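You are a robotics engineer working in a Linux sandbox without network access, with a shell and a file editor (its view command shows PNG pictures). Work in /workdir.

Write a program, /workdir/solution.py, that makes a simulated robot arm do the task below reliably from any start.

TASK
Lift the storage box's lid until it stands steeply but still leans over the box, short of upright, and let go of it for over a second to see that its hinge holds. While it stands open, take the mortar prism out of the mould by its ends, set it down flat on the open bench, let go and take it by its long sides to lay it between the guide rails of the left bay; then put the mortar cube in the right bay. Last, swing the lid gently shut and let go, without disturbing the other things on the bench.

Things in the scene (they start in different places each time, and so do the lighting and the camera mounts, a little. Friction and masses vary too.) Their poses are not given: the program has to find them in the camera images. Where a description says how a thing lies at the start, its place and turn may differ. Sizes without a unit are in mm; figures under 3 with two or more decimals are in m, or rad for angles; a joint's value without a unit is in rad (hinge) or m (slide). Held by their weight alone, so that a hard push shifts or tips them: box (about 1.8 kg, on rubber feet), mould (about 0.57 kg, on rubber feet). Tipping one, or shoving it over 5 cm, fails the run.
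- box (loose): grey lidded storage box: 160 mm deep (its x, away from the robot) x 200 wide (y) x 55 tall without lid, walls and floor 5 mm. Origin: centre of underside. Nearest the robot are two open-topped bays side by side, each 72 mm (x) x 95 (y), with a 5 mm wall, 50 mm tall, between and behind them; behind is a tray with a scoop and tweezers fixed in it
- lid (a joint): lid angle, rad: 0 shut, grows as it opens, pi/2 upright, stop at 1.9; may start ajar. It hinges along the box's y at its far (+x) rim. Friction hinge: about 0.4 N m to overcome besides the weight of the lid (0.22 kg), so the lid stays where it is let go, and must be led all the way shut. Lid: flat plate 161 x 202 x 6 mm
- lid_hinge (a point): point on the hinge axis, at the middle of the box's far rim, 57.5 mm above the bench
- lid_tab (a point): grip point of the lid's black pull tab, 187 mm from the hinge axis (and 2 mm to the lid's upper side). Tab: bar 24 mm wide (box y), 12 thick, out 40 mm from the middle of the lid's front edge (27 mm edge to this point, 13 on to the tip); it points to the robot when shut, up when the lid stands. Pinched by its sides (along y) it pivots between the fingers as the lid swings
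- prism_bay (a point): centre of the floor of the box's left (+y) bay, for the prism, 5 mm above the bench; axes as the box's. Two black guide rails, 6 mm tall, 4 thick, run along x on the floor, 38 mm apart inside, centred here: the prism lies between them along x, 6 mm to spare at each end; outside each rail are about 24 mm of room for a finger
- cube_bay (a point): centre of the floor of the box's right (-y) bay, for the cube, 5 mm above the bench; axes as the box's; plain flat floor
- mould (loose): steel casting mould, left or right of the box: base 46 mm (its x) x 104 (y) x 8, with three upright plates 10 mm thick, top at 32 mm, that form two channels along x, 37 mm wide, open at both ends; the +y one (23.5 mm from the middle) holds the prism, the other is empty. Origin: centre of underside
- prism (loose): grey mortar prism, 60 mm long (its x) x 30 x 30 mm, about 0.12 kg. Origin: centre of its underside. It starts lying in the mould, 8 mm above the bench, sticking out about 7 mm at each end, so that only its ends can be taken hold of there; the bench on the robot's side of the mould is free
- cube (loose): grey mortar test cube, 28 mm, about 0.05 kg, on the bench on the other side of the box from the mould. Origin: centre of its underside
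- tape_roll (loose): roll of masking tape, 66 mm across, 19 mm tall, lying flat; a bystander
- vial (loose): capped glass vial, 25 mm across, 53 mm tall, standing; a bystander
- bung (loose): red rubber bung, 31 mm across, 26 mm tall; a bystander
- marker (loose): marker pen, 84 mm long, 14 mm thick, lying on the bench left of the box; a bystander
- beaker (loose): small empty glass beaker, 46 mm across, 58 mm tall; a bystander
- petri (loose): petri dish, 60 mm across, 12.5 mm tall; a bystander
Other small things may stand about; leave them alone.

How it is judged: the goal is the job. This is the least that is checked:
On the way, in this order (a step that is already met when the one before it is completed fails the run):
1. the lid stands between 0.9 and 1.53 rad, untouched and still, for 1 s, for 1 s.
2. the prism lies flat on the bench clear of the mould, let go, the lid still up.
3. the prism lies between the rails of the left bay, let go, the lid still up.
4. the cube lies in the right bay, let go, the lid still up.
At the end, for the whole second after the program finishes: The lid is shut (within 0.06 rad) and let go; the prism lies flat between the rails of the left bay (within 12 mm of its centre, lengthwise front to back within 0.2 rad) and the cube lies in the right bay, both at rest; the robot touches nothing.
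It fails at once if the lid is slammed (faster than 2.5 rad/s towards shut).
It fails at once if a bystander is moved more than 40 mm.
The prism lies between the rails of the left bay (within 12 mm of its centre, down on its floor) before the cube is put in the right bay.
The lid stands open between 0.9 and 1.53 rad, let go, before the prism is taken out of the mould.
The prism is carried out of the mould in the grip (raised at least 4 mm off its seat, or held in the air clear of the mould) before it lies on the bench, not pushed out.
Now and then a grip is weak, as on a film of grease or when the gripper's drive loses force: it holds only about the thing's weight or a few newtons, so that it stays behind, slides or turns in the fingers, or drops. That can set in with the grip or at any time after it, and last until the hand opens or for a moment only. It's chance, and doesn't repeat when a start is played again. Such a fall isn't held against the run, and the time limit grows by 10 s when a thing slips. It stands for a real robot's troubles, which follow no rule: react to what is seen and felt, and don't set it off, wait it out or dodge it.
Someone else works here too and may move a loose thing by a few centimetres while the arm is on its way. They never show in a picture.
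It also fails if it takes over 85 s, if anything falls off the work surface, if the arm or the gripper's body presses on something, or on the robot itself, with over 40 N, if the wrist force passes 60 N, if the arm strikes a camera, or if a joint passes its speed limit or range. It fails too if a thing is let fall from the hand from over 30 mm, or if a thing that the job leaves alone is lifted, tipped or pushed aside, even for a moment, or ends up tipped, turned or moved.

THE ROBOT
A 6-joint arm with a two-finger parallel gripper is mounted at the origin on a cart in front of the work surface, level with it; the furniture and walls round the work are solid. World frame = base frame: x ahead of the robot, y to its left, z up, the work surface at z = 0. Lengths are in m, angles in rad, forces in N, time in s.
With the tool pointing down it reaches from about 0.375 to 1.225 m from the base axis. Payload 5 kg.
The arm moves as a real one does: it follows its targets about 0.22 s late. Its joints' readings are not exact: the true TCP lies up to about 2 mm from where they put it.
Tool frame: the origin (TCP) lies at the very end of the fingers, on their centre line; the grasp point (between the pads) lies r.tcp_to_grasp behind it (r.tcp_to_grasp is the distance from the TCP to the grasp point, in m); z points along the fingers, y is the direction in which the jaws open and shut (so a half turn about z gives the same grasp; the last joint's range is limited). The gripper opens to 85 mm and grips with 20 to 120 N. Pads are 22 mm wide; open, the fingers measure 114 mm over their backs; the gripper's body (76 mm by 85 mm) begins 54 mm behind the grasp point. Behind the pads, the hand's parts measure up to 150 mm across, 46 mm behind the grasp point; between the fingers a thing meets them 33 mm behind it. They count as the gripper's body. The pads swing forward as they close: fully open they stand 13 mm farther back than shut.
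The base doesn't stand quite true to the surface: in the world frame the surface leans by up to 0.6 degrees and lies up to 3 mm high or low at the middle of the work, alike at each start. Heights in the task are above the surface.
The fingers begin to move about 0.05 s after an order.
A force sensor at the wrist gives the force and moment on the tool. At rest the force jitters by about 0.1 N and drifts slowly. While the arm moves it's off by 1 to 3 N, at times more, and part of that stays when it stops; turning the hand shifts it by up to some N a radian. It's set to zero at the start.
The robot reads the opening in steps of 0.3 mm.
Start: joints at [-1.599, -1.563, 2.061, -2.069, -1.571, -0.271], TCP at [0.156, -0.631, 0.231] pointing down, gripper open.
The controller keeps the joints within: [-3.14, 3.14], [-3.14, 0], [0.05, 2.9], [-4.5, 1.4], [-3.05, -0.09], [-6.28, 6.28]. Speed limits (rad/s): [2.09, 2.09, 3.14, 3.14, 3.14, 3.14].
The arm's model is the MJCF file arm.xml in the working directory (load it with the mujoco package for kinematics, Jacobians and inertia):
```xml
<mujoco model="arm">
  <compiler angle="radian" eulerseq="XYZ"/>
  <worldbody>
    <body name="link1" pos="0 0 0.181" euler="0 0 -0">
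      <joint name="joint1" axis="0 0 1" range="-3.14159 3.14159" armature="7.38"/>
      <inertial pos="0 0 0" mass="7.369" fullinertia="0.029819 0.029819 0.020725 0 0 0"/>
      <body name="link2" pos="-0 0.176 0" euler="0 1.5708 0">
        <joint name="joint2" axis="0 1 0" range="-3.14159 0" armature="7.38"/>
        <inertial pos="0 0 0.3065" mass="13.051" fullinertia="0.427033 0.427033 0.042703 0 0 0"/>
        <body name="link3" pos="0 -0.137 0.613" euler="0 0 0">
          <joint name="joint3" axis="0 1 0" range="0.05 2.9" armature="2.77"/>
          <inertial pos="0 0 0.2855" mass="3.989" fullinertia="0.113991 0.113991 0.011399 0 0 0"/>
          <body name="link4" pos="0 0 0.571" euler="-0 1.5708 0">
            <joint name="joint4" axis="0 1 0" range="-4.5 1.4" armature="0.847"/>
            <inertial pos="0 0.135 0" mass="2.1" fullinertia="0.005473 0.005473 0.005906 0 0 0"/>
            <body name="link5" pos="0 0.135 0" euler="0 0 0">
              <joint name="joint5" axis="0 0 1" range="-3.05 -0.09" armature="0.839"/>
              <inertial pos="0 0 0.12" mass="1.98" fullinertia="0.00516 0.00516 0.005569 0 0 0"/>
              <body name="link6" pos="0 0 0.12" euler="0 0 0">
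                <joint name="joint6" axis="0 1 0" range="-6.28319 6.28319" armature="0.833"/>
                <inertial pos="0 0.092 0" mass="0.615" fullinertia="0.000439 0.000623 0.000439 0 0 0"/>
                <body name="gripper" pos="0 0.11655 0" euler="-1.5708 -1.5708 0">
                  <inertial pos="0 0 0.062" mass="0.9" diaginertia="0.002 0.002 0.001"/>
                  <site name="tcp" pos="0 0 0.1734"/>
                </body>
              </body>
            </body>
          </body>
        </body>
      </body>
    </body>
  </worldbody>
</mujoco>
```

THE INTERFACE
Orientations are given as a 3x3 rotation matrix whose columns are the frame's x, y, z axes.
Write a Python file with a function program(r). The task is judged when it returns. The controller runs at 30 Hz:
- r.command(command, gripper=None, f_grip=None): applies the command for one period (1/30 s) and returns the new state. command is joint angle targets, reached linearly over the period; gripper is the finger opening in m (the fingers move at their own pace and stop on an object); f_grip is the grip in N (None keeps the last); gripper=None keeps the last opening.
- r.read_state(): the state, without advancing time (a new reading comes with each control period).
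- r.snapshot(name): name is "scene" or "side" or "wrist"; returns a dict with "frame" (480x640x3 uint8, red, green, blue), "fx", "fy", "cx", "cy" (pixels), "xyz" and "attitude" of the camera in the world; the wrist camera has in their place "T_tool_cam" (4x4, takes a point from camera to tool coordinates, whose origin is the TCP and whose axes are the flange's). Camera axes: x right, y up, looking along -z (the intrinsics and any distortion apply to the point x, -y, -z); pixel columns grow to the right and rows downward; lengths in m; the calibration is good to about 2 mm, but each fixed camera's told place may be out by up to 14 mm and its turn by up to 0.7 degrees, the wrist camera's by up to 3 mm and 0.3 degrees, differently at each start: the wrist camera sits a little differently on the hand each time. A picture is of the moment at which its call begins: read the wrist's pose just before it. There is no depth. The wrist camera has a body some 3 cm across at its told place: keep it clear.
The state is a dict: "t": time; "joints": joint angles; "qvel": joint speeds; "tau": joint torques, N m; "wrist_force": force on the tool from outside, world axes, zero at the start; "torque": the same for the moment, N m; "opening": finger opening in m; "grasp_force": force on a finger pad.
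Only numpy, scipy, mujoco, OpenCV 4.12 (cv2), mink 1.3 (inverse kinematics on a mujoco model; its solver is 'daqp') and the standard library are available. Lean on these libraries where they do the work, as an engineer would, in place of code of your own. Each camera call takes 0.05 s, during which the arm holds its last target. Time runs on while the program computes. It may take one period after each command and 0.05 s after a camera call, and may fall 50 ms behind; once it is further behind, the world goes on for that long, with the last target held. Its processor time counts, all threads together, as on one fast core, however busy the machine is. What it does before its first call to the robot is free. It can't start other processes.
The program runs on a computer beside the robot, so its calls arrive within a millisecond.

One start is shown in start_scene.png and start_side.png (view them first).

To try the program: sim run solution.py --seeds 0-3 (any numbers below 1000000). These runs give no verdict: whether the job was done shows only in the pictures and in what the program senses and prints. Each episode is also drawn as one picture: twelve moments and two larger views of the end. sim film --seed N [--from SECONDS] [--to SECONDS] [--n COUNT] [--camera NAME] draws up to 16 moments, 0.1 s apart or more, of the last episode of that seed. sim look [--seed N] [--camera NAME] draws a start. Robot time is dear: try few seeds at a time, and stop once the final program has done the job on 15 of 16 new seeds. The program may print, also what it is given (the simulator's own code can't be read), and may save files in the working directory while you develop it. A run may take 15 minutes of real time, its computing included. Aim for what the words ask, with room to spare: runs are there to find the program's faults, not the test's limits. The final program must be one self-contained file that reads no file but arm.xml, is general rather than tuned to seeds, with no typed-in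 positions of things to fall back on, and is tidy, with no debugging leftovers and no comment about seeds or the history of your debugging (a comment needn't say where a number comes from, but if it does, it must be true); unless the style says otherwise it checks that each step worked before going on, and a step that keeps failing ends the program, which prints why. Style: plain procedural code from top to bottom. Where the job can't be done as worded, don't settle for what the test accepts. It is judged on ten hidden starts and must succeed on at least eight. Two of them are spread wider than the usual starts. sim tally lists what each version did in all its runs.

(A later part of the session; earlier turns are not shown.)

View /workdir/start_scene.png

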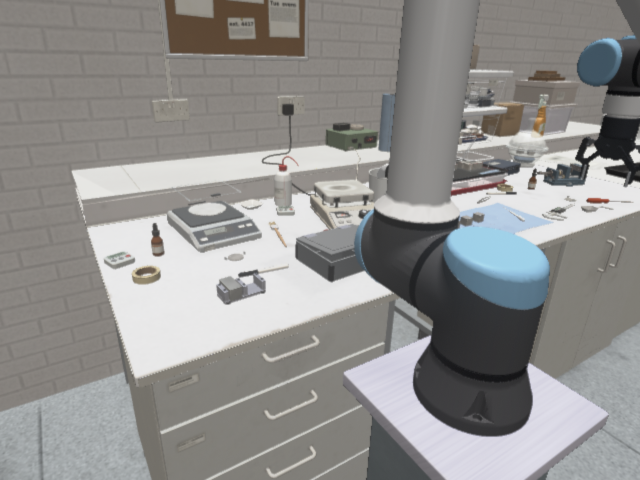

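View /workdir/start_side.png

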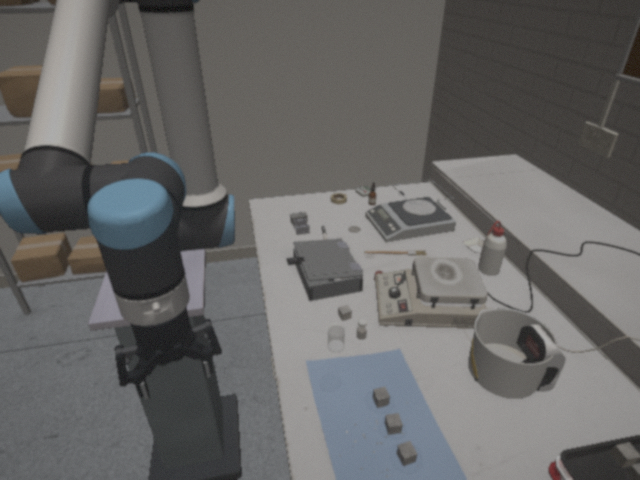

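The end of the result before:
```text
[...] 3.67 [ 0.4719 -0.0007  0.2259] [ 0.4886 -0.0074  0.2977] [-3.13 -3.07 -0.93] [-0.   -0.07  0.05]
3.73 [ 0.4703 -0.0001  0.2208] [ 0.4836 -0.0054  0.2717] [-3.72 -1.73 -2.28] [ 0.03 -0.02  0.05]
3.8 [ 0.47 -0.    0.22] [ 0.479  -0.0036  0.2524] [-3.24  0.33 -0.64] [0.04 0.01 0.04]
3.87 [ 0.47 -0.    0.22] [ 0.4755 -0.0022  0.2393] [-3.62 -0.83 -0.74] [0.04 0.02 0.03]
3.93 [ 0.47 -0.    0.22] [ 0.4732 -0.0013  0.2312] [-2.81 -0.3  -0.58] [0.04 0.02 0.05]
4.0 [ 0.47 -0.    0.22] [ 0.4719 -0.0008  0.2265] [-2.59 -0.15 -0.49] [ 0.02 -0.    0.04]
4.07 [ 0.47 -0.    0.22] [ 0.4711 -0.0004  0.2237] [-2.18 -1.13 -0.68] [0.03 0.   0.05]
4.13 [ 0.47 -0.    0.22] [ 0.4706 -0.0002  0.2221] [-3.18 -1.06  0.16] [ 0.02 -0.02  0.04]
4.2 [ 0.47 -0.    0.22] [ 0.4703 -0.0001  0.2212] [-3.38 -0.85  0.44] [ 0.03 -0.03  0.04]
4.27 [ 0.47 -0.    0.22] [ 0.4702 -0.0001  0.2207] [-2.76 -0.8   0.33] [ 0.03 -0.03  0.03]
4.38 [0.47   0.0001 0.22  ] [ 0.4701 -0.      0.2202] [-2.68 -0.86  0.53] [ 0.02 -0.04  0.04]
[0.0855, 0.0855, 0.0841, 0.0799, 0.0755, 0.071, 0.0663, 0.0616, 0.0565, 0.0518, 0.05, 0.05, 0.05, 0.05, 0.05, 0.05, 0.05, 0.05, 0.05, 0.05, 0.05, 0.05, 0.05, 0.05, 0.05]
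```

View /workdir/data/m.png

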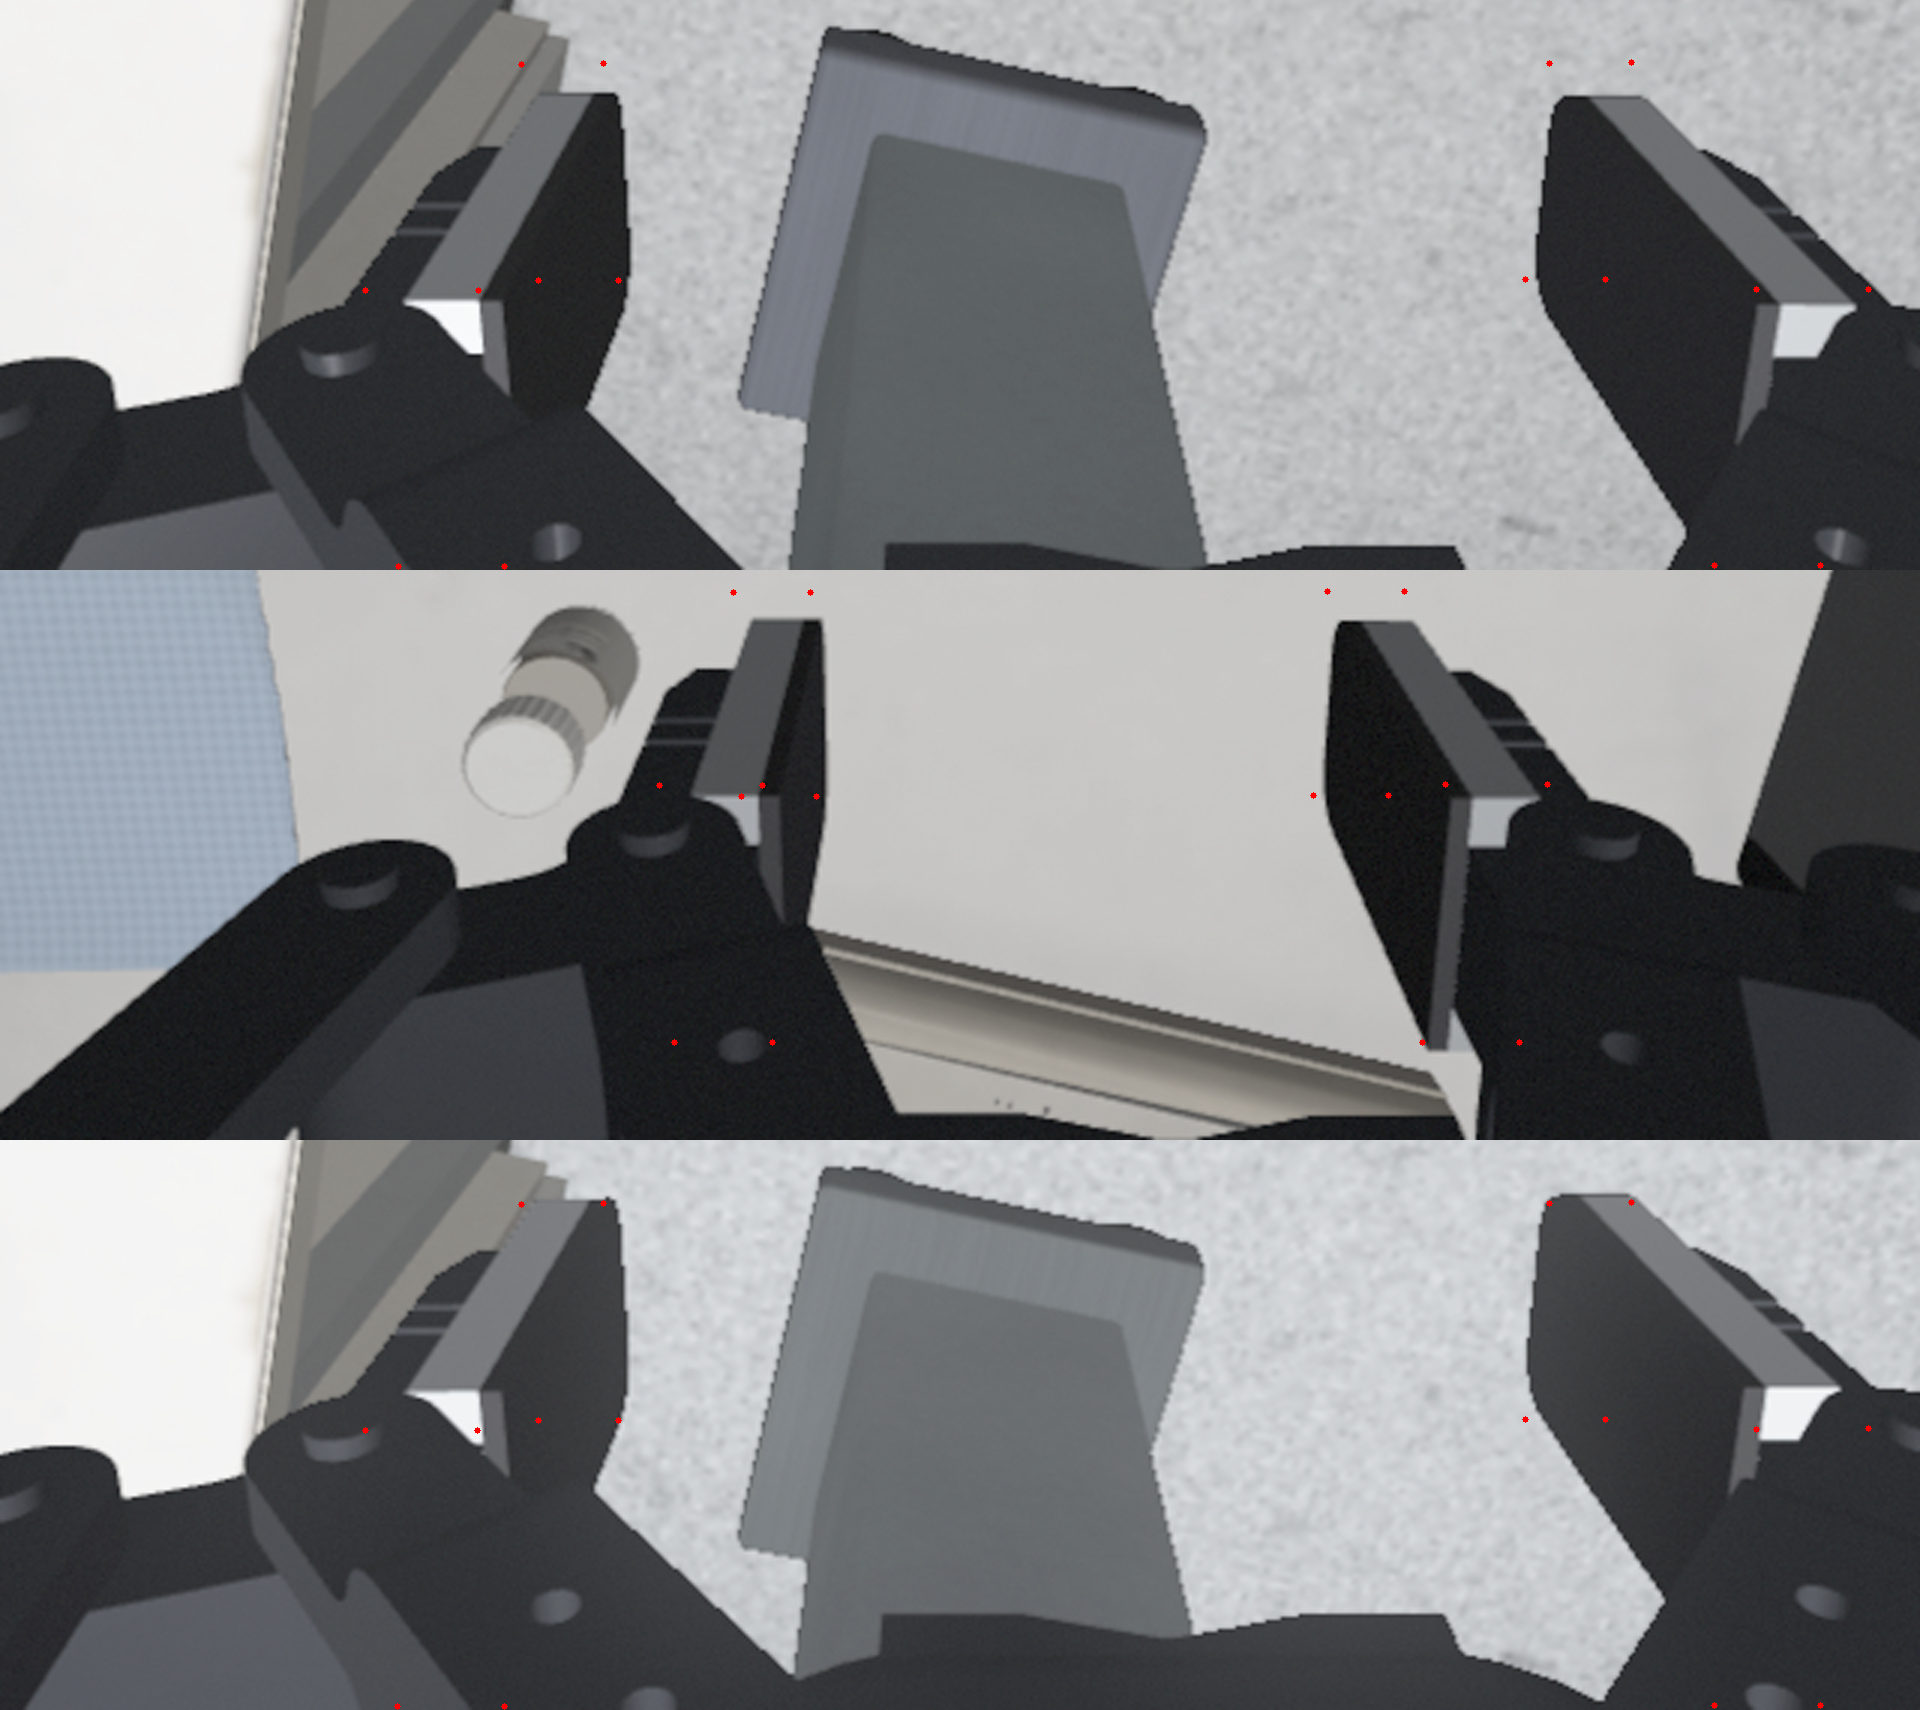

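```bash
cd /workdir; cat > dev/a_vision.py <<'E'
"""Open the storage box, stow the mortar prism and the cube in it, and shut it again.

Everything is found with the wrist camera by matching the edges of block models.
A pose is (x, y, z, yaw, extra), where extra is the lid angle for the box and the
pitch for anything else. A hand pose is (x, y, z, yaw) of the TCP with the tool
pointing down; at yaw 0 the jaws move along y and the camera is on the robot's side.
"""
from itertools import product
from types import SimpleNamespace

import cv2
import mink
import mujoco
import numpy as np
from scipy.ndimage import gaussian_filter1d

cv2.setNumThreads(1)

# ---------------------------------------------------------------- shapes

HINGE = np.array([0.080, 0.0, 0.0575])
TAB_RADIUS = 0.187
PRISM_BAY = np.array([-0.039, 0.050, 0.005])
CUBE_BAY = np.array([-0.039, -0.050, 0.005])
PRISM_SEAT = np.array([0.0, 0.0235, 0.008])
PRISM_SIZE = np.array([0.060, 0.030, 0.030])
CUBE_SIZE = np.array([0.028, 0.028, 0.028])
CORNERS = np.array(list(product((-1.0, 1.0), repeat=3)))
EDGES = np.array([(i, i | bit) for i in range(8) for bit in (1, 2, 4) if not i & bit])


def frame(xyz, yaw=0.0, pitch=0.0):
    c, s, cp, sp = np.cos(yaw), np.sin(yaw), np.cos(pitch), np.sin(pitch)
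    return np.array([[c * cp, -s, c * sp, xyz[0]],
                     [s * cp, c, s * sp, xyz[1]],
                     [-sp, 0.0, cp, xyz[2]],
                     [0.0, 0.0, 0.0, 1.0]])


def level_frame(pose):
    return frame(pose[:3], pose[3])


def tool_frame(hand):
    return frame(hand[:3], hand[3], np.pi)


def out_of(T, points):
    return np.asarray(points) @ T[:3, :3].T + T[:3, 3]


def into(T, points):
    return (np.asarray(points) - T[:3, 3]) @ T[:3, :3]


def wrap(angle, period=2 * np.pi):
    return (angle + period / 2) % period - period / 2


def block(T, x, y, z):
    """A block (centre frame, half sizes) from its extents, in mm, in the frame T."""
    low, high = np.array([x, y, z]).T / 1000.0
    return T @ frame((low + high) / 2), (high - low) / 2


def lid_frame(box):
    return level_frame(box) @ frame(HINGE, pitch=box[4])


def box_model(box):
    T, lid = level_frame(box), lid_frame(box)
    return [block(lid, (-160, 1), (-101, 101), (-2.5, 3.5)),
            block(lid, (-200, -150), (-12, 12), (-4, 8)),
            block(T, (-80, -75), (-100, 100), (0, 55)),
            block(T, (75, 80), (-100, 100), (0, 55)),
            block(T, (-80, 80), (-100, -95), (0, 55)),
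            block(T, (-80, 80), (95, 100), (0, 55)),
            block(T, (-3, 2), (-97, 97), (2, 50)),
            block(T, (-77, 0), (-2.5, 2.5), (2, 50)),
            block(T, (-77, 0), (27, 31), (2, 11)),
            block(T, (-77, 0), (69, 73), (2, 11)),
            block(T, (-78, 78), (-98, 98), (1, 5))]


def mould_model(mould):
    T = level_frame(mould)
    plates = [block(T, (-23, 23), (y - 5, y + 5), (8, 32)) for y in (-47, 0, 47)]
    return plates + [block(T, (-23, 23), (-52, 52), (0, 8))]


def prism_model(prism):
    """The poses of the prism and of the cube are those of their centres."""
    return [(frame(prism[:3], prism[3], prism[4]), PRISM_SIZE / 2)]


def cube_model(cube):
    return [(frame(cube[:3], cube[3], cube[4]), CUBE_SIZE / 2)]


def seated_prism(mould):
    centre = out_of(level_frame(mould), PRISM_SEAT + [0, 0, PRISM_SIZE[2] / 2])
    return np.r_[centre, mould[3], 0.0]


def filled_mould_model(mould):
    return mould_model(mould) + prism_model(seated_prism(mould))


def tip_setback(opening):
    """How far the finger tips stand behind the TCP: they swing on 57 mm links."""
    return 0.0566 - np.sqrt(0.057 ** 2 - (opening / 2 - 0.006) ** 2)


def finger_model(T, opening):
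    """The two pads, then the fingers' backs, then the knuckles."""
    gap, tip = 500 * opening, -1000 * tip_setback(opening)
    return [block(T, (-half, half), sorted((side * gap, side * (gap + thick))), (tip - top, tip - bottom))
            for half, thick, bottom, top in ((11, 7.5, 0, 37.5), (9, 14.5, 6, 44), (19, 33, 42, 75))
            for side in (-1, 1)]


def edge_points(blocks, spacing):
    """Points along the blocks' edges, and the edges' directions there."""
    ends = np.concatenate([out_of(T, CORNERS * half)[EDGES] for T, half in blocks])
    span = ends[:, 1] - ends[:, 0]
    length = np.linalg.norm(span, axis=1)
    count = np.round(length / spacing + 1e-6).astype(int)
    edge = np.repeat(np.arange(len(ends)), count)
    share = (np.arange(len(edge)) - np.repeat(np.cumsum(count) - count, count) + 0.5) / count[edge]
    return ends[edge, 0] + share[:, None] * span[edge], span[edge] / length[edge, None]


# ---------------------------------------------------------------- vision

LOG_TABLE = np.log(np.arange(256) + 20.0).astype(np.float32)
EDGE_STEP = 0.010          # least slope of log brightness, per pixel, that counts as an edge
DIRECTIONS = 8


def make_view(shot, tool, camera_in_tool, opening):
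    """A picture with its camera pose and a mask of the pixels that the hand leaves free."""
    camera = tool @ camera_in_tool
    K = np.array([[shot["fx"], 0, -shot["cx"]], [0, -shot["fy"], -shot["cy"]], [0, 0, -1.0]])
    view = SimpleNamespace(
        log=cv2.GaussianBlur(cv2.LUT(shot["frame"], LOG_TABLE), (0, 0), 0.7),
        P=K @ np.linalg.inv(camera)[:3], eye=camera[:3, 3], tool=tool,
        free=np.zeros(shot["frame"].shape[:2], np.uint8), edges=None, distance=None)
    view.free[3:-50, 3:-3] = 1
    mask_out(view, finger_model(tool, opening))
    return view


def project(view, points):
    h = points @ view.P[:, :3].T + view.P[:, 3]
    return h[..., :2] / np.maximum(h[..., 2:], 0.01)


def mask_out(view, blocks):
    for T, half in blocks:
        outline = project(view, out_of(T, CORNERS * (half + 0.0012)))
        cv2.fillConvexPoly(view.free, cv2.convexHull(outline.round().astype(np.int32)), 0)


def pixel_index(view, u, v):
    rows, cols = view.free.shape
    return np.clip(v + 0.5, 0, rows - 1).astype(np.int32) * cols + np.clip(u + 0.5, 0, cols - 1).astype(np.int32)


def unhidden(view, points, blocks):
    """Which of the points have none of the blocks between them and the camera."""
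    seen = np.ones(len(points), bool)
    for T, half in blocks:
        eye = into(T, view.eye)
        ray = into(T, points) - eye + 1e-12
        a, b = (2e-4 - half - eye) / ray, (half - 2e-4 - eye) / ray
        enter, leave = np.minimum(a, b).max(axis=1), np.maximum(a, b).min(axis=1)
        seen &= (enter > leave) | (enter > 1) | (leave < 0)
    return seen


def pixels_and_normals(view, points, directions):
    pixels = project(view, points)
    along = project(view, points + 0.001 * directions) - pixels
    along /= np.linalg.norm(along, axis=1, keepdims=True) + 1e-9
    return pixels, along[:, ::-1] * [-1, 1]


def find_edges(view):
    """Add the edge map, and per edge direction the distance to the nearest such edge."""
    if view.edges is not None:
        return
    dx, dy = (cv2.Sobel(view.log, cv2.CV_32F, i, 1 - i, scale=500).astype(np.int16) for i in (1, 0))
    view.edges = cv2.Canny(dx, dy, 4000 * EDGE_STEP, 8000 * EDGE_STEP, L2gradient=True) * view.free
    rows, cols = np.nonzero(view.edges)
    slope = dx[rows, cols] + 1j * dy[rows, cols]
    angle = np.angle((slope ** 2).sum(axis=1)) / 2
    view.distance = np.empty((DIRECTIONS,) + view.free.shape, np.float32)
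    for k in range(DIRECTIONS):
        alike = np.abs(wrap(angle - k * np.pi / DIRECTIONS, np.pi)) < 0.36
        blank = np.ones_like(view.free)
        blank[rows[alike], cols[alike]] = 0
        view.distance[k] = cv2.distanceTransform(blank, cv2.DIST_L2, 3)


def propose(view, model, guesses, reach, step, count, hiding):
    """Slide each guess over a level grid; return the poses whose edges match best."""
    find_edges(view)
    centre = guesses[0][:3]
    step_pixels = np.linalg.norm(project(view, centre + [0, step, 0]) - project(view, centre))
    match = np.maximum(1 - view.distance / np.float32(1.5 + step_pixels), 0)
    match[:, view.free == 0] = 0.25
    grid = np.array(list(product(*(np.arange(-d, d + step / 2, step) for d in reach), [0.0])))
    shift = (view.P[:, :3] @ grid.T).astype(np.float32)
    found = []
    for guess in guesses:
        blocks = model(guess)
        points, directions = edge_points(blocks, 0.005)
        keep = np.flatnonzero(unhidden(view, points, blocks + hiding))
        if len(keep) < 8:
            continue
        keep = keep[::1 + len(keep) // 90]
        _, normals = pixels_and_normals(view, points[keep], directions[keep])
        layer = np.round(np.arctan2(normals[:, 1], normals[:, 0]) * DIRECTIONS / np.pi).astype(np.int32) % DIRECTIONS
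        base = (points[keep] @ view.P[:, :3].T + view.P[:, 3]).T.astype(np.float32)
        u, v, w = (base[i][:, None] + shift[i] for i in range(3))
        score = match.take(pixel_index(view, u / w, v / w) + layer[:, None] * view.free.size).mean(axis=0)
        for _ in range(3):
            best = score.argmax()
            found.append((score[best], guess + np.r_[grid[best], 0, 0]))
            score[np.abs(grid - grid[best]).max(axis=1) < 3 * step] = 0
    poses = []
    for _, pose in sorted(found, key=lambda item: -item[0]):
        if len(poses) < count and all((np.abs(pose - other) > [0.008, 0.008, 0.008, 0.25, 0.1]).any() for other in poses):
            poses.append(pose)
    return poses


def edge_offsets(view, pixels, normals, radius):
    """Along each normal, the offset in pixels of the likeliest edge (nan if there is none)."""
    steps = np.arange(-radius - 2, radius + 3)
    line = pixels[:, None] + steps[:, None] * normals[:, None]
    along = (normals[:, ::-1] * [-1, 1])[:, None]
    profile = sum(cv2.remap(view.log, (line + d * along).astype(np.float32), None, cv2.INTER_LINEAR,
                            borderMode=cv2.BORDER_REPLICATE) for d in (-1.5, 0, 1.5)) / 3
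    slope = np.sqrt(((profile[:, 2:] - profile[:, :-2]) ** 2).mean(axis=2)) / 2
    left, middle, right = slope[:, :-2], slope[:, 1:-1], slope[:, 2:]
    peak = (middle > left) & (middle >= right) & (middle > EDGE_STEP)
    peak &= view.free.take(pixel_index(view, line[:, 2:-2, 0], line[:, 2:-2, 1])) > 0
    offset = steps[2:-2] + 0.5 * (right - left) / np.maximum(2 * middle - left - right, 1e-6)
    merit = peak * np.sqrt(np.minimum(middle, 0.08)) / (1 + (2 * offset / radius) ** 2)
    best = np.take_along_axis(offset, merit.argmax(axis=1)[:, None], 1)[:, 0]
    return np.where(peak.any(axis=1), best, np.nan)


def refine(view, model, guess, slack, hiding=(), radii=(6, 4, 3, 2)):
    """Fit a model's edges to the picture; slack is how far each figure may be off the guess.

    Returns the pose, and the share of the edges that should show which do."""
    pose, slack = np.array(guess, float), np.array(slack, float)
    loose = np.flatnonzero(slack)
    spacing = np.clip(max(half.max() for _, half in model(pose)) / 20, 0.0015, 0.004)
    for radius in radii:
        blocks = model(pose)
        points, directions = edge_points(blocks, spacing)
        pixels, normals = pixels_and_normals(view, points, directions)
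        keep = unhidden(view, points, blocks + list(hiding)) & (view.free.take(pixel_index(view, *pixels.T)) > 0)
        if keep.sum() < 25:
            return pose, 0.0
        pixels, normals = pixels[keep], normals[keep]
        offset = np.nan_to_num(edge_offsets(view, pixels, normals, radius), nan=1e3)
        nudged = [project(view, edge_points(model(pose + 1e-5 * np.eye(len(pose))[i]), spacing)[0][keep]) for i in loose]
        J = ((np.array(nudged) - pixels) * normals).sum(axis=2).T / 1e-5
        stiffness = (3.0 / slack[loose]) ** 2
        change = np.zeros(len(loose))
        for scale in radius * np.array([1.0, 0.5, 0.35, 0.3]):
            weighted = J.T * (offset < 1e2) / (1 + ((offset - J @ change) / scale) ** 2)
            change = np.linalg.solve(weighted @ J + np.diag(stiffness),
                                     weighted @ offset + stiffness * (guess - pose)[loose])
        pose[loose] += change
    tolerance = 0.6 + 0.2 / np.linalg.norm(points.mean(axis=0) - view.eye)
    return pose, float(np.mean(np.abs(offset - J @ change) < tolerance))


def locate(view, model, guesses, reach, step, slack, hiding=(), count=4):
    """Fitted (pose, quality) pairs for a model near the guesses, best first."""
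    fits = [refine(view, model, pose, slack, hiding) for pose in propose(view, model, guesses, reach, step, count, list(hiding))]
    return sorted(fits, key=lambda fit: -fit[1]) or [(guesses[0], 0.0)]


def varied(pose, turns, extras=(0.0,)):
    return [pose + np.array([0, 0, 0, turn, extra]) for turn in turns for extra in extras]


def true_camera_mount(shot, opening):
    """Correct the told place of the camera by where the pads show in its picture."""
    view = make_view(shot, np.eye(4), shot["T_tool_cam"], opening)
    view.free[:] = 1

    def pads(shift):
        return finger_model(frame(shift), opening)[:2]

    fits = [refine(view, pads, np.array([x, y, 0.0]), [0.003] * 3, radii=(8, 5, 3, 2))
            for x, y in product((-0.002, 0.0, 0.002), repeat=2)]
    shift, _ = max(fits, key=lambda fit: fit[1])
    return frame(-shift) @ shot["T_tool_cam"]

E
cat > dev/t1.py <<'E'
import sys,pickle,glob,time;sys.path.insert(0,'dev')
from a_vision import *
np.set_printoptions(precision=4,suppress=True,linewidth=160)
def draw(im,v,bl,c=(255,0,0),k=1):
    p,d=edge_points(bl,.002);p=p[unhidden(v,p,bl)]
    for u in project(v,p): cv2.circle(im,tuple(((u+.5)*k).astype(int)),0,c,-1)
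if __name__=='__main__':
  D=[pickle.load(open(f,'rb'))[0] for f in sorted(glob.glob('data/s*.pkl'))]
  I=[];I2=[]
  for d in D:
    print('cal',[((true_camera_mount(s,s['opening'])-s['T_tool_cam'])[:3,3]*1000).round(1) for s in d])
    C=true_camera_mount(d[1],d[1]['opening'])
    V=[make_view(s,s['T'],C,s['opening']) for s in d]
    t=time.time()
    f=locate(V[1],box_model,varied(np.array([.55,0,0,0,0]),np.arange(-.7,.71,.1),(0,.2,.4)),(.18,.27),.009,[.02,.02,.003,.2,.2]);b=f[0][0]
    print(' box',b,[round(x[1],2) for x in f],round(time.time()-t,2));im=d[1]['frame'].copy();draw(im,V[1],box_model(b))
    t=time.time();f=locate(V[2],box_model,varied(b,np.arange(-.2,.21,.05)),(.045,.045),.003,[.02,.02,.005,.2,.2],count=2)
    print(' box2',f[0][0],[round(x[1],2) for x in f],round(time.time()-t,2));im2=d[2]['frame'].copy();draw(im2,V[2],box_model(f[0][0]));I2.append(im2)
    for sd in(1,-1):
      c=np.array([b[0]-.02,b[1]+sd*.26,0,0,0])
      for nm,md,g,st in(('mould',filled_mould_model,varied(c,np.arange(-.8,.81,.1)),.004),('cube',cube_model,varied(c+[0,0,.014,0,0],np.arange(-.78,.7,.17)),.0025)):
        t=time.time();f=locate(V[1],md,g,(.16,.15),st,[.02,.02,.002,.2,0],count=5)
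        p=f[0][0];k=3 if sd>0 else 4
        print('  ',sd,nm,p,[round(x[1],2) for x in f],round(time.time()-t,2),*locate(V[k],md,varied(p,(-.1,0,.1)),(.04,.04),.002,[.02,.02,.004,.2,0])[0]);draw(im,V[1],md(p),(255,0,0) if nm=='mould' else (0,255,0))
    I.append(im)
  I.append(im);I2.append(im2)
  for n,J in(('m',I),('m2',I2)):cv2.imwrite(f'data/{n}.png',np.vstack([np.hstack(J[i:i+3]) for i in (0,3,6)])[...,::-1])
E
OMP_NUM_THREADS=1 python dev/t1.py
```

View /workdir/data/m2.png

```text
cal [array([-3.4,  2.6,  1.6]), array([ 0.8, -1.4,  0.4]), array([ 1.8, -0.9, -1.2]), array([ 1.9, -0.9, -0.9]), array([ 2.4, -1.2,  0.5])]
 box [ 0.5282  0.0281 -0.002  -0.1576  0.1764] [0.8, 0.75, 0.58, 0.55] 0.33
 box2 [ 0.5272  0.027  -0.0016 -0.1638  0.1622] [0.77, 0.62] 0.11
   1 mould [0.6703 0.4336 0.     0.0372 0.    ] [0.35, 0.29, 0.29, 0.21, 0.19] 0.12 [ 0.6303  0.4356  0.     -0.0628  0.    ] 0.0
   1 cube [0.4366 0.2198 0.0138 0.6315 0.    ] [0.81, 0.79, 0.44, 0.41, 0.29] 0.1 [0.4357 0.2193 0.0106 0.6862 0.    ] 0.9712230215827338
   -1 mould [ 0.4388 -0.2176 -0.0004 -0.3171  0.    ] [0.6, 0.57, 0.47, 0.37, 0.31] 0.12 [ 0.4372 -0.2221 -0.0015 -0.3098  0.    ] 0.7139175257731959
   -1 cube [ 0.4316 -0.1915  0.014  -0.2557  0.    ] [0.62, 0.58, 0.53, 0.48, 0.2] 0.08 [ 0.4302 -0.1924  0.0142 -0.2812  0.    ] 0.6170212765957447
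cal [array([-0.7, -1.2,  0.6]), array([ 1.5, -1.6, -0.1]), array([ 1.3, -1.6, -0.1]), array([ 1.3, -1.6, -0.2]), array([ 2.2, -1.7,  0. ])]
 box [ 0.5227  0.0924 -0.0001 -0.0307  0.1938] [0.77, 0.76, 0.6, 0.57] 0.3
 box2 [ 0.5213  0.0924  0.0002 -0.0357  0.1862] [0.69, 0.53] 0.1
   1 mould [ 0.4996  0.3604  0.     -0.2656  0.    ] [0.59, 0.47, 0.42, 0.37, 0.36] 0.1 [ 0.4994  0.3623 -0.0019 -0.2768  0.    ] 0.7017114914425427
   1 cube [ 0.5226  0.3854  0.014  -0.3131  0.    ] [0.6, 0.53, 0.48, 0.44, 0.43] 0.08 [ 0.4913  0.3946  0.0146 -0.2838  0.    ] 0.5895953757225434
   -1 mould [ 0.666  -0.2182 -0.     -0.2614  0.    ] [0.36, 0.28, 0.27, 0.25, 0.24] 0.11 [ 0.6627 -0.2391  0.0001 -0.2319  0.    ] 0.8108108108108109
   -1 cube [ 0.4674 -0.2834  0.0138 -0.7849  0.    ] [0.8, 0.78, 0.72, 0.46, 0.43] 0.08 [ 0.4648 -0.2845  0.0108 -0.7112  0.    ] 0.9534883720930233
cal [array([-1.5, -0.8,  0.2]), array([-0.7, -0.7,  0.3]), array([-0.7, -0.7,  0.3]), array([ 0.4, -1. ,  1.9]), array([ 0.7, -0.9, -0. ])]
 box [ 0.5472 -0.0096 -0.0008  0.0363  0.1713] [0.76, 0.74, 0.54, 0.3] 0.29
 box2 [0.5326 0.0118 0.0003 0.0368 0.1517] [0.77, 0.52] 0.09
   1 mould [ 0.504   0.1833 -0.     -0.3035  0.    ] [0.36, 0.27, 0.27, 0.25, 0.2] 0.1 [ 0.5032  0.1935  0.0006 -0.3063  0.    ] 0.2349137931034483
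   1 cube [0.408  0.2368 0.0138 0.0764 0.    ] [0.95, 0.53, 0.51, 0.49, 0.37] 0.07 [0.4068 0.2385 0.0142 0.0888 0.    ] 0.96
   -1 mould [ 0.487  -0.2794 -0.0001 -0.235   0.    ] [0.65, 0.47, 0.36, 0.35, 0.31] 0.1 [ 0.4844 -0.2811 -0.0007 -0.2392  0.    ] 0.679324894514768
   -1 cube [ 0.4786 -0.2541  0.0141 -0.2262  0.    ] [0.64, 0.59, 0.57, 0.51, 0.41] 0.08 [ 0.476  -0.2526  0.0162 -0.2198  0.    ] 0.7034883720930233
cal [array([ 0.7,  1.4, -0.5]), array([1.5, 1.4, 0.4]), array([ 1.3,  1.5, -0.4]), array([ 1.6,  1.3, -0.5]), array([ 2.2,  1.3, -0.3])]
 box [ 0.5742  0.0675 -0.001   0.186   0.1135] [0.82, 0.77, 0.45, 0.39] 0.29
 box2 [0.5728 0.0673 0.0006 0.188  0.0887] [0.69, 0.42] 0.1
   1 mould [ 0.6689  0.4657 -0.     -0.5728  0.    ] [0.38, 0.3, 0.28, 0.25, 0.22] 0.09 [ 0.6289  0.4297 -0.     -0.6728  0.    ] 0.0
   1 cube [0.5975 0.3206 0.0138 0.0127 0.    ] [0.83, 0.74, 0.51, 0.37, 0.35] 0.07 [0.5982 0.3212 0.0117 0.0933 0.    ] 0.7611940298507462
   -1 mould [ 0.4902 -0.2563  0.     -0.0658  0.    ] [0.61, 0.59, 0.45, 0.4, 0.28] 0.1 [ 0.4882 -0.259  -0.0023 -0.0645  0.    ] 0.7435897435897436
   -1 cube [ 0.4782 -0.2334  0.0141 -0.0599  0.    ] [0.66, 0.6, 0.6, 0.49, 0.45] 0.07 [ 0.4755 -0.2327  0.0158 -0.0462  0.    ] 0.6162790697674418
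cal [array([-2.8, -0.2, -0.5]), array([-0.3, -1.1, -1.1]), array([-0.4, -1.1, -1. ]), array([-0.3, -1. , -1.2]), array([ 0.3, -0.8, -2.8])]
 box [ 0.5551  0.0096  0.0005 -0.0497  0.0149] [0.75, 0.73, 0.5, 0.36] 0.28
 box2 [ 0.5547  0.0089  0.0063 -0.0499  0.0188] [0.67, 0.51] 0.1
   1 mould [0.48   0.3035 0.0001 0.2664 0.    ] [0.55, 0.47, 0.28, 0.28, 0.23] 0.11 [ 0.4804  0.3051 -0.0039  0.2772  0.    ] 0.7285067873303167
   1 cube [0.4589 0.3286 0.0141 0.2683 0.    ] [0.58, 0.57, 0.49, 0.49, 0.45] 0.07 [0.4586 0.3262 0.0149 0.2743 0.    ] 0.5813953488372093
   -1 mould [ 0.6789 -0.2187  0.     -0.1648  0.    ] [0.38, 0.32, 0.29, 0.26, 0.26] 0.1 [ 0.658  -0.2515  0.0003 -0.2513  0.    ] 0.6588235294117647
   -1 cube [ 0.5223 -0.2234  0.0139  0.6119  0.    ] [0.98, 0.98, 0.47, 0.43, 0.32] 0.09 [ 0.5189 -0.2268  0.0107  0.6121  0.    ] 0.7965116279069767
cal [array([-1.9, -1.8, -0.3]), array([-1.7, -1.6, -0.1]), array([-1.6, -1.5, -0.5]), array([-2.4, -1.6, -0.2]), array([-1.6, -1.7,  0.5])]
 box [ 0.5853  0.0589 -0.0006 -0.0815  0.1307] [0.79, 0.79, 0.79, 0.67] 0.3
 box2 [ 0.5844  0.0582 -0.0022 -0.0846  0.1202] [0.68, 0.45] 0.1
   1 mould [ 0.5087  0.3263 -0.0004 -0.3323  0.    ] [0.57, 0.56, 0.41, 0.36, 0.27] 0.1 [ 0.5033  0.3172  0.0018 -0.3269  0.    ] 0.527027027027027
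   1 cube [ 0.5315  0.3411  0.0141 -0.3366  0.    ] [0.53, 0.52, 0.49, 0.49, 0.44] 0.07 [ 0.5004  0.3496  0.0163 -0.3225  0.    ] 0.5988372093023255
   -1 mould [ 0.6679 -0.2308  0.0001 -0.221   0.    ] [0.33, 0.33, 0.3, 0.27, 0.24] 0.11 [ 0.6564 -0.2602 -0.0002 -0.2851  0.    ] 0.7702702702702703
   -1 cube [ 0.546  -0.2386  0.0138 -0.6908  0.    ] [0.87, 0.86, 0.83, 0.54, 0.44] 0.07 [ 0.5455 -0.242   0.009  -0.682   0.    ] 0.8837209302325582
cal [array([ 0.1, -1.6,  1.1]), array([-0.2, -1.6,  1. ]), array([-0.2, -1.5,  1.1]), array([-0.1, -1.6,  1. ]), array([ 0.8, -1.8,  0.6])]
 box [ 0.5649  0.0051  0.0013 -0.045   0.0202] [0.85, 0.85, 0.48, 0.37] 0.29
 box2 [ 0.5635  0.0048  0.004  -0.046   0.0175] [0.85, 0.5] 0.1
   1 mould [ 0.5394  0.3074  0.0002 -0.1322  0.    ] [0.52, 0.49, 0.37, 0.33, 0.33] 0.1 [ 0.5376  0.3065  0.0033 -0.1152  0.    ] 0.5707964601769911
   1 cube [ 0.5245  0.2709  0.0141 -0.1808  0.    ] [0.56, 0.52, 0.49, 0.43, 0.37] 0.08 [ 0.5263  0.2701  0.0143 -0.1034  0.    ] 0.5465116279069767
   -1 mould [ 0.6801 -0.2304 -0.     -0.2266  0.    ] [0.34, 0.3, 0.29, 0.28, 0.25] 0.1 [ 0.6572 -0.2652  0.0002 -0.2591  0.    ] 0.8125
   -1 cube [ 0.5864 -0.221   0.0138 -0.062   0.    ] [0.76, 0.54, 0.5, 0.45, 0.32] 0.07 [ 0.5845 -0.2221  0.0106  0.0171  0.    ] 0.9534883720930233
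cal [array([ 0.1,  0.1, -0.2]), array([0.2, 0.2, 0.3]), array([-0.1,  0.3, -0.2]), array([ 0.1,  0.2, -0.2]), array([0.9, 0.1, 0.3])]
 box [0.5332 0.0516 0.0002 0.1291 0.1757] [0.86, 0.69, 0.51, 0.33] 0.32
 box2 [0.5311 0.0507 0.0008 0.127  0.1791] [0.74, 0.44] 0.1
   1 mould [ 0.5177  0.3472  0.0003 -0.1084  0.    ] [0.62, 0.57, 0.38, 0.37, 0.31] 0.11 [ 0.5154  0.3446  0.0026 -0.1139  0.    ] 0.5469879518072289
   1 cube [ 0.505   0.3784  0.014  -0.124   0.    ] [0.59, 0.56, 0.53, 0.46, 0.45] 0.08 [ 0.5055  0.376   0.0142 -0.0981  0.    ] 0.6162790697674418
   -1 mould [ 0.6734 -0.2179  0.0003 -0.2487  0.    ] [0.38, 0.28, 0.26, 0.23, 0.2] 0.1 [ 0.6682 -0.2301  0.0003 -0.3515  0.    ] 0.7272727272727273
   -1 cube [ 0.4205 -0.2912  0.0137  0.0322  0.    ] [0.99, 0.6, 0.53, 0.51, 0.35] 0.07 [ 0.4165 -0.2957  0.0109  0.0222  0.    ] 0.9784172661870504
```

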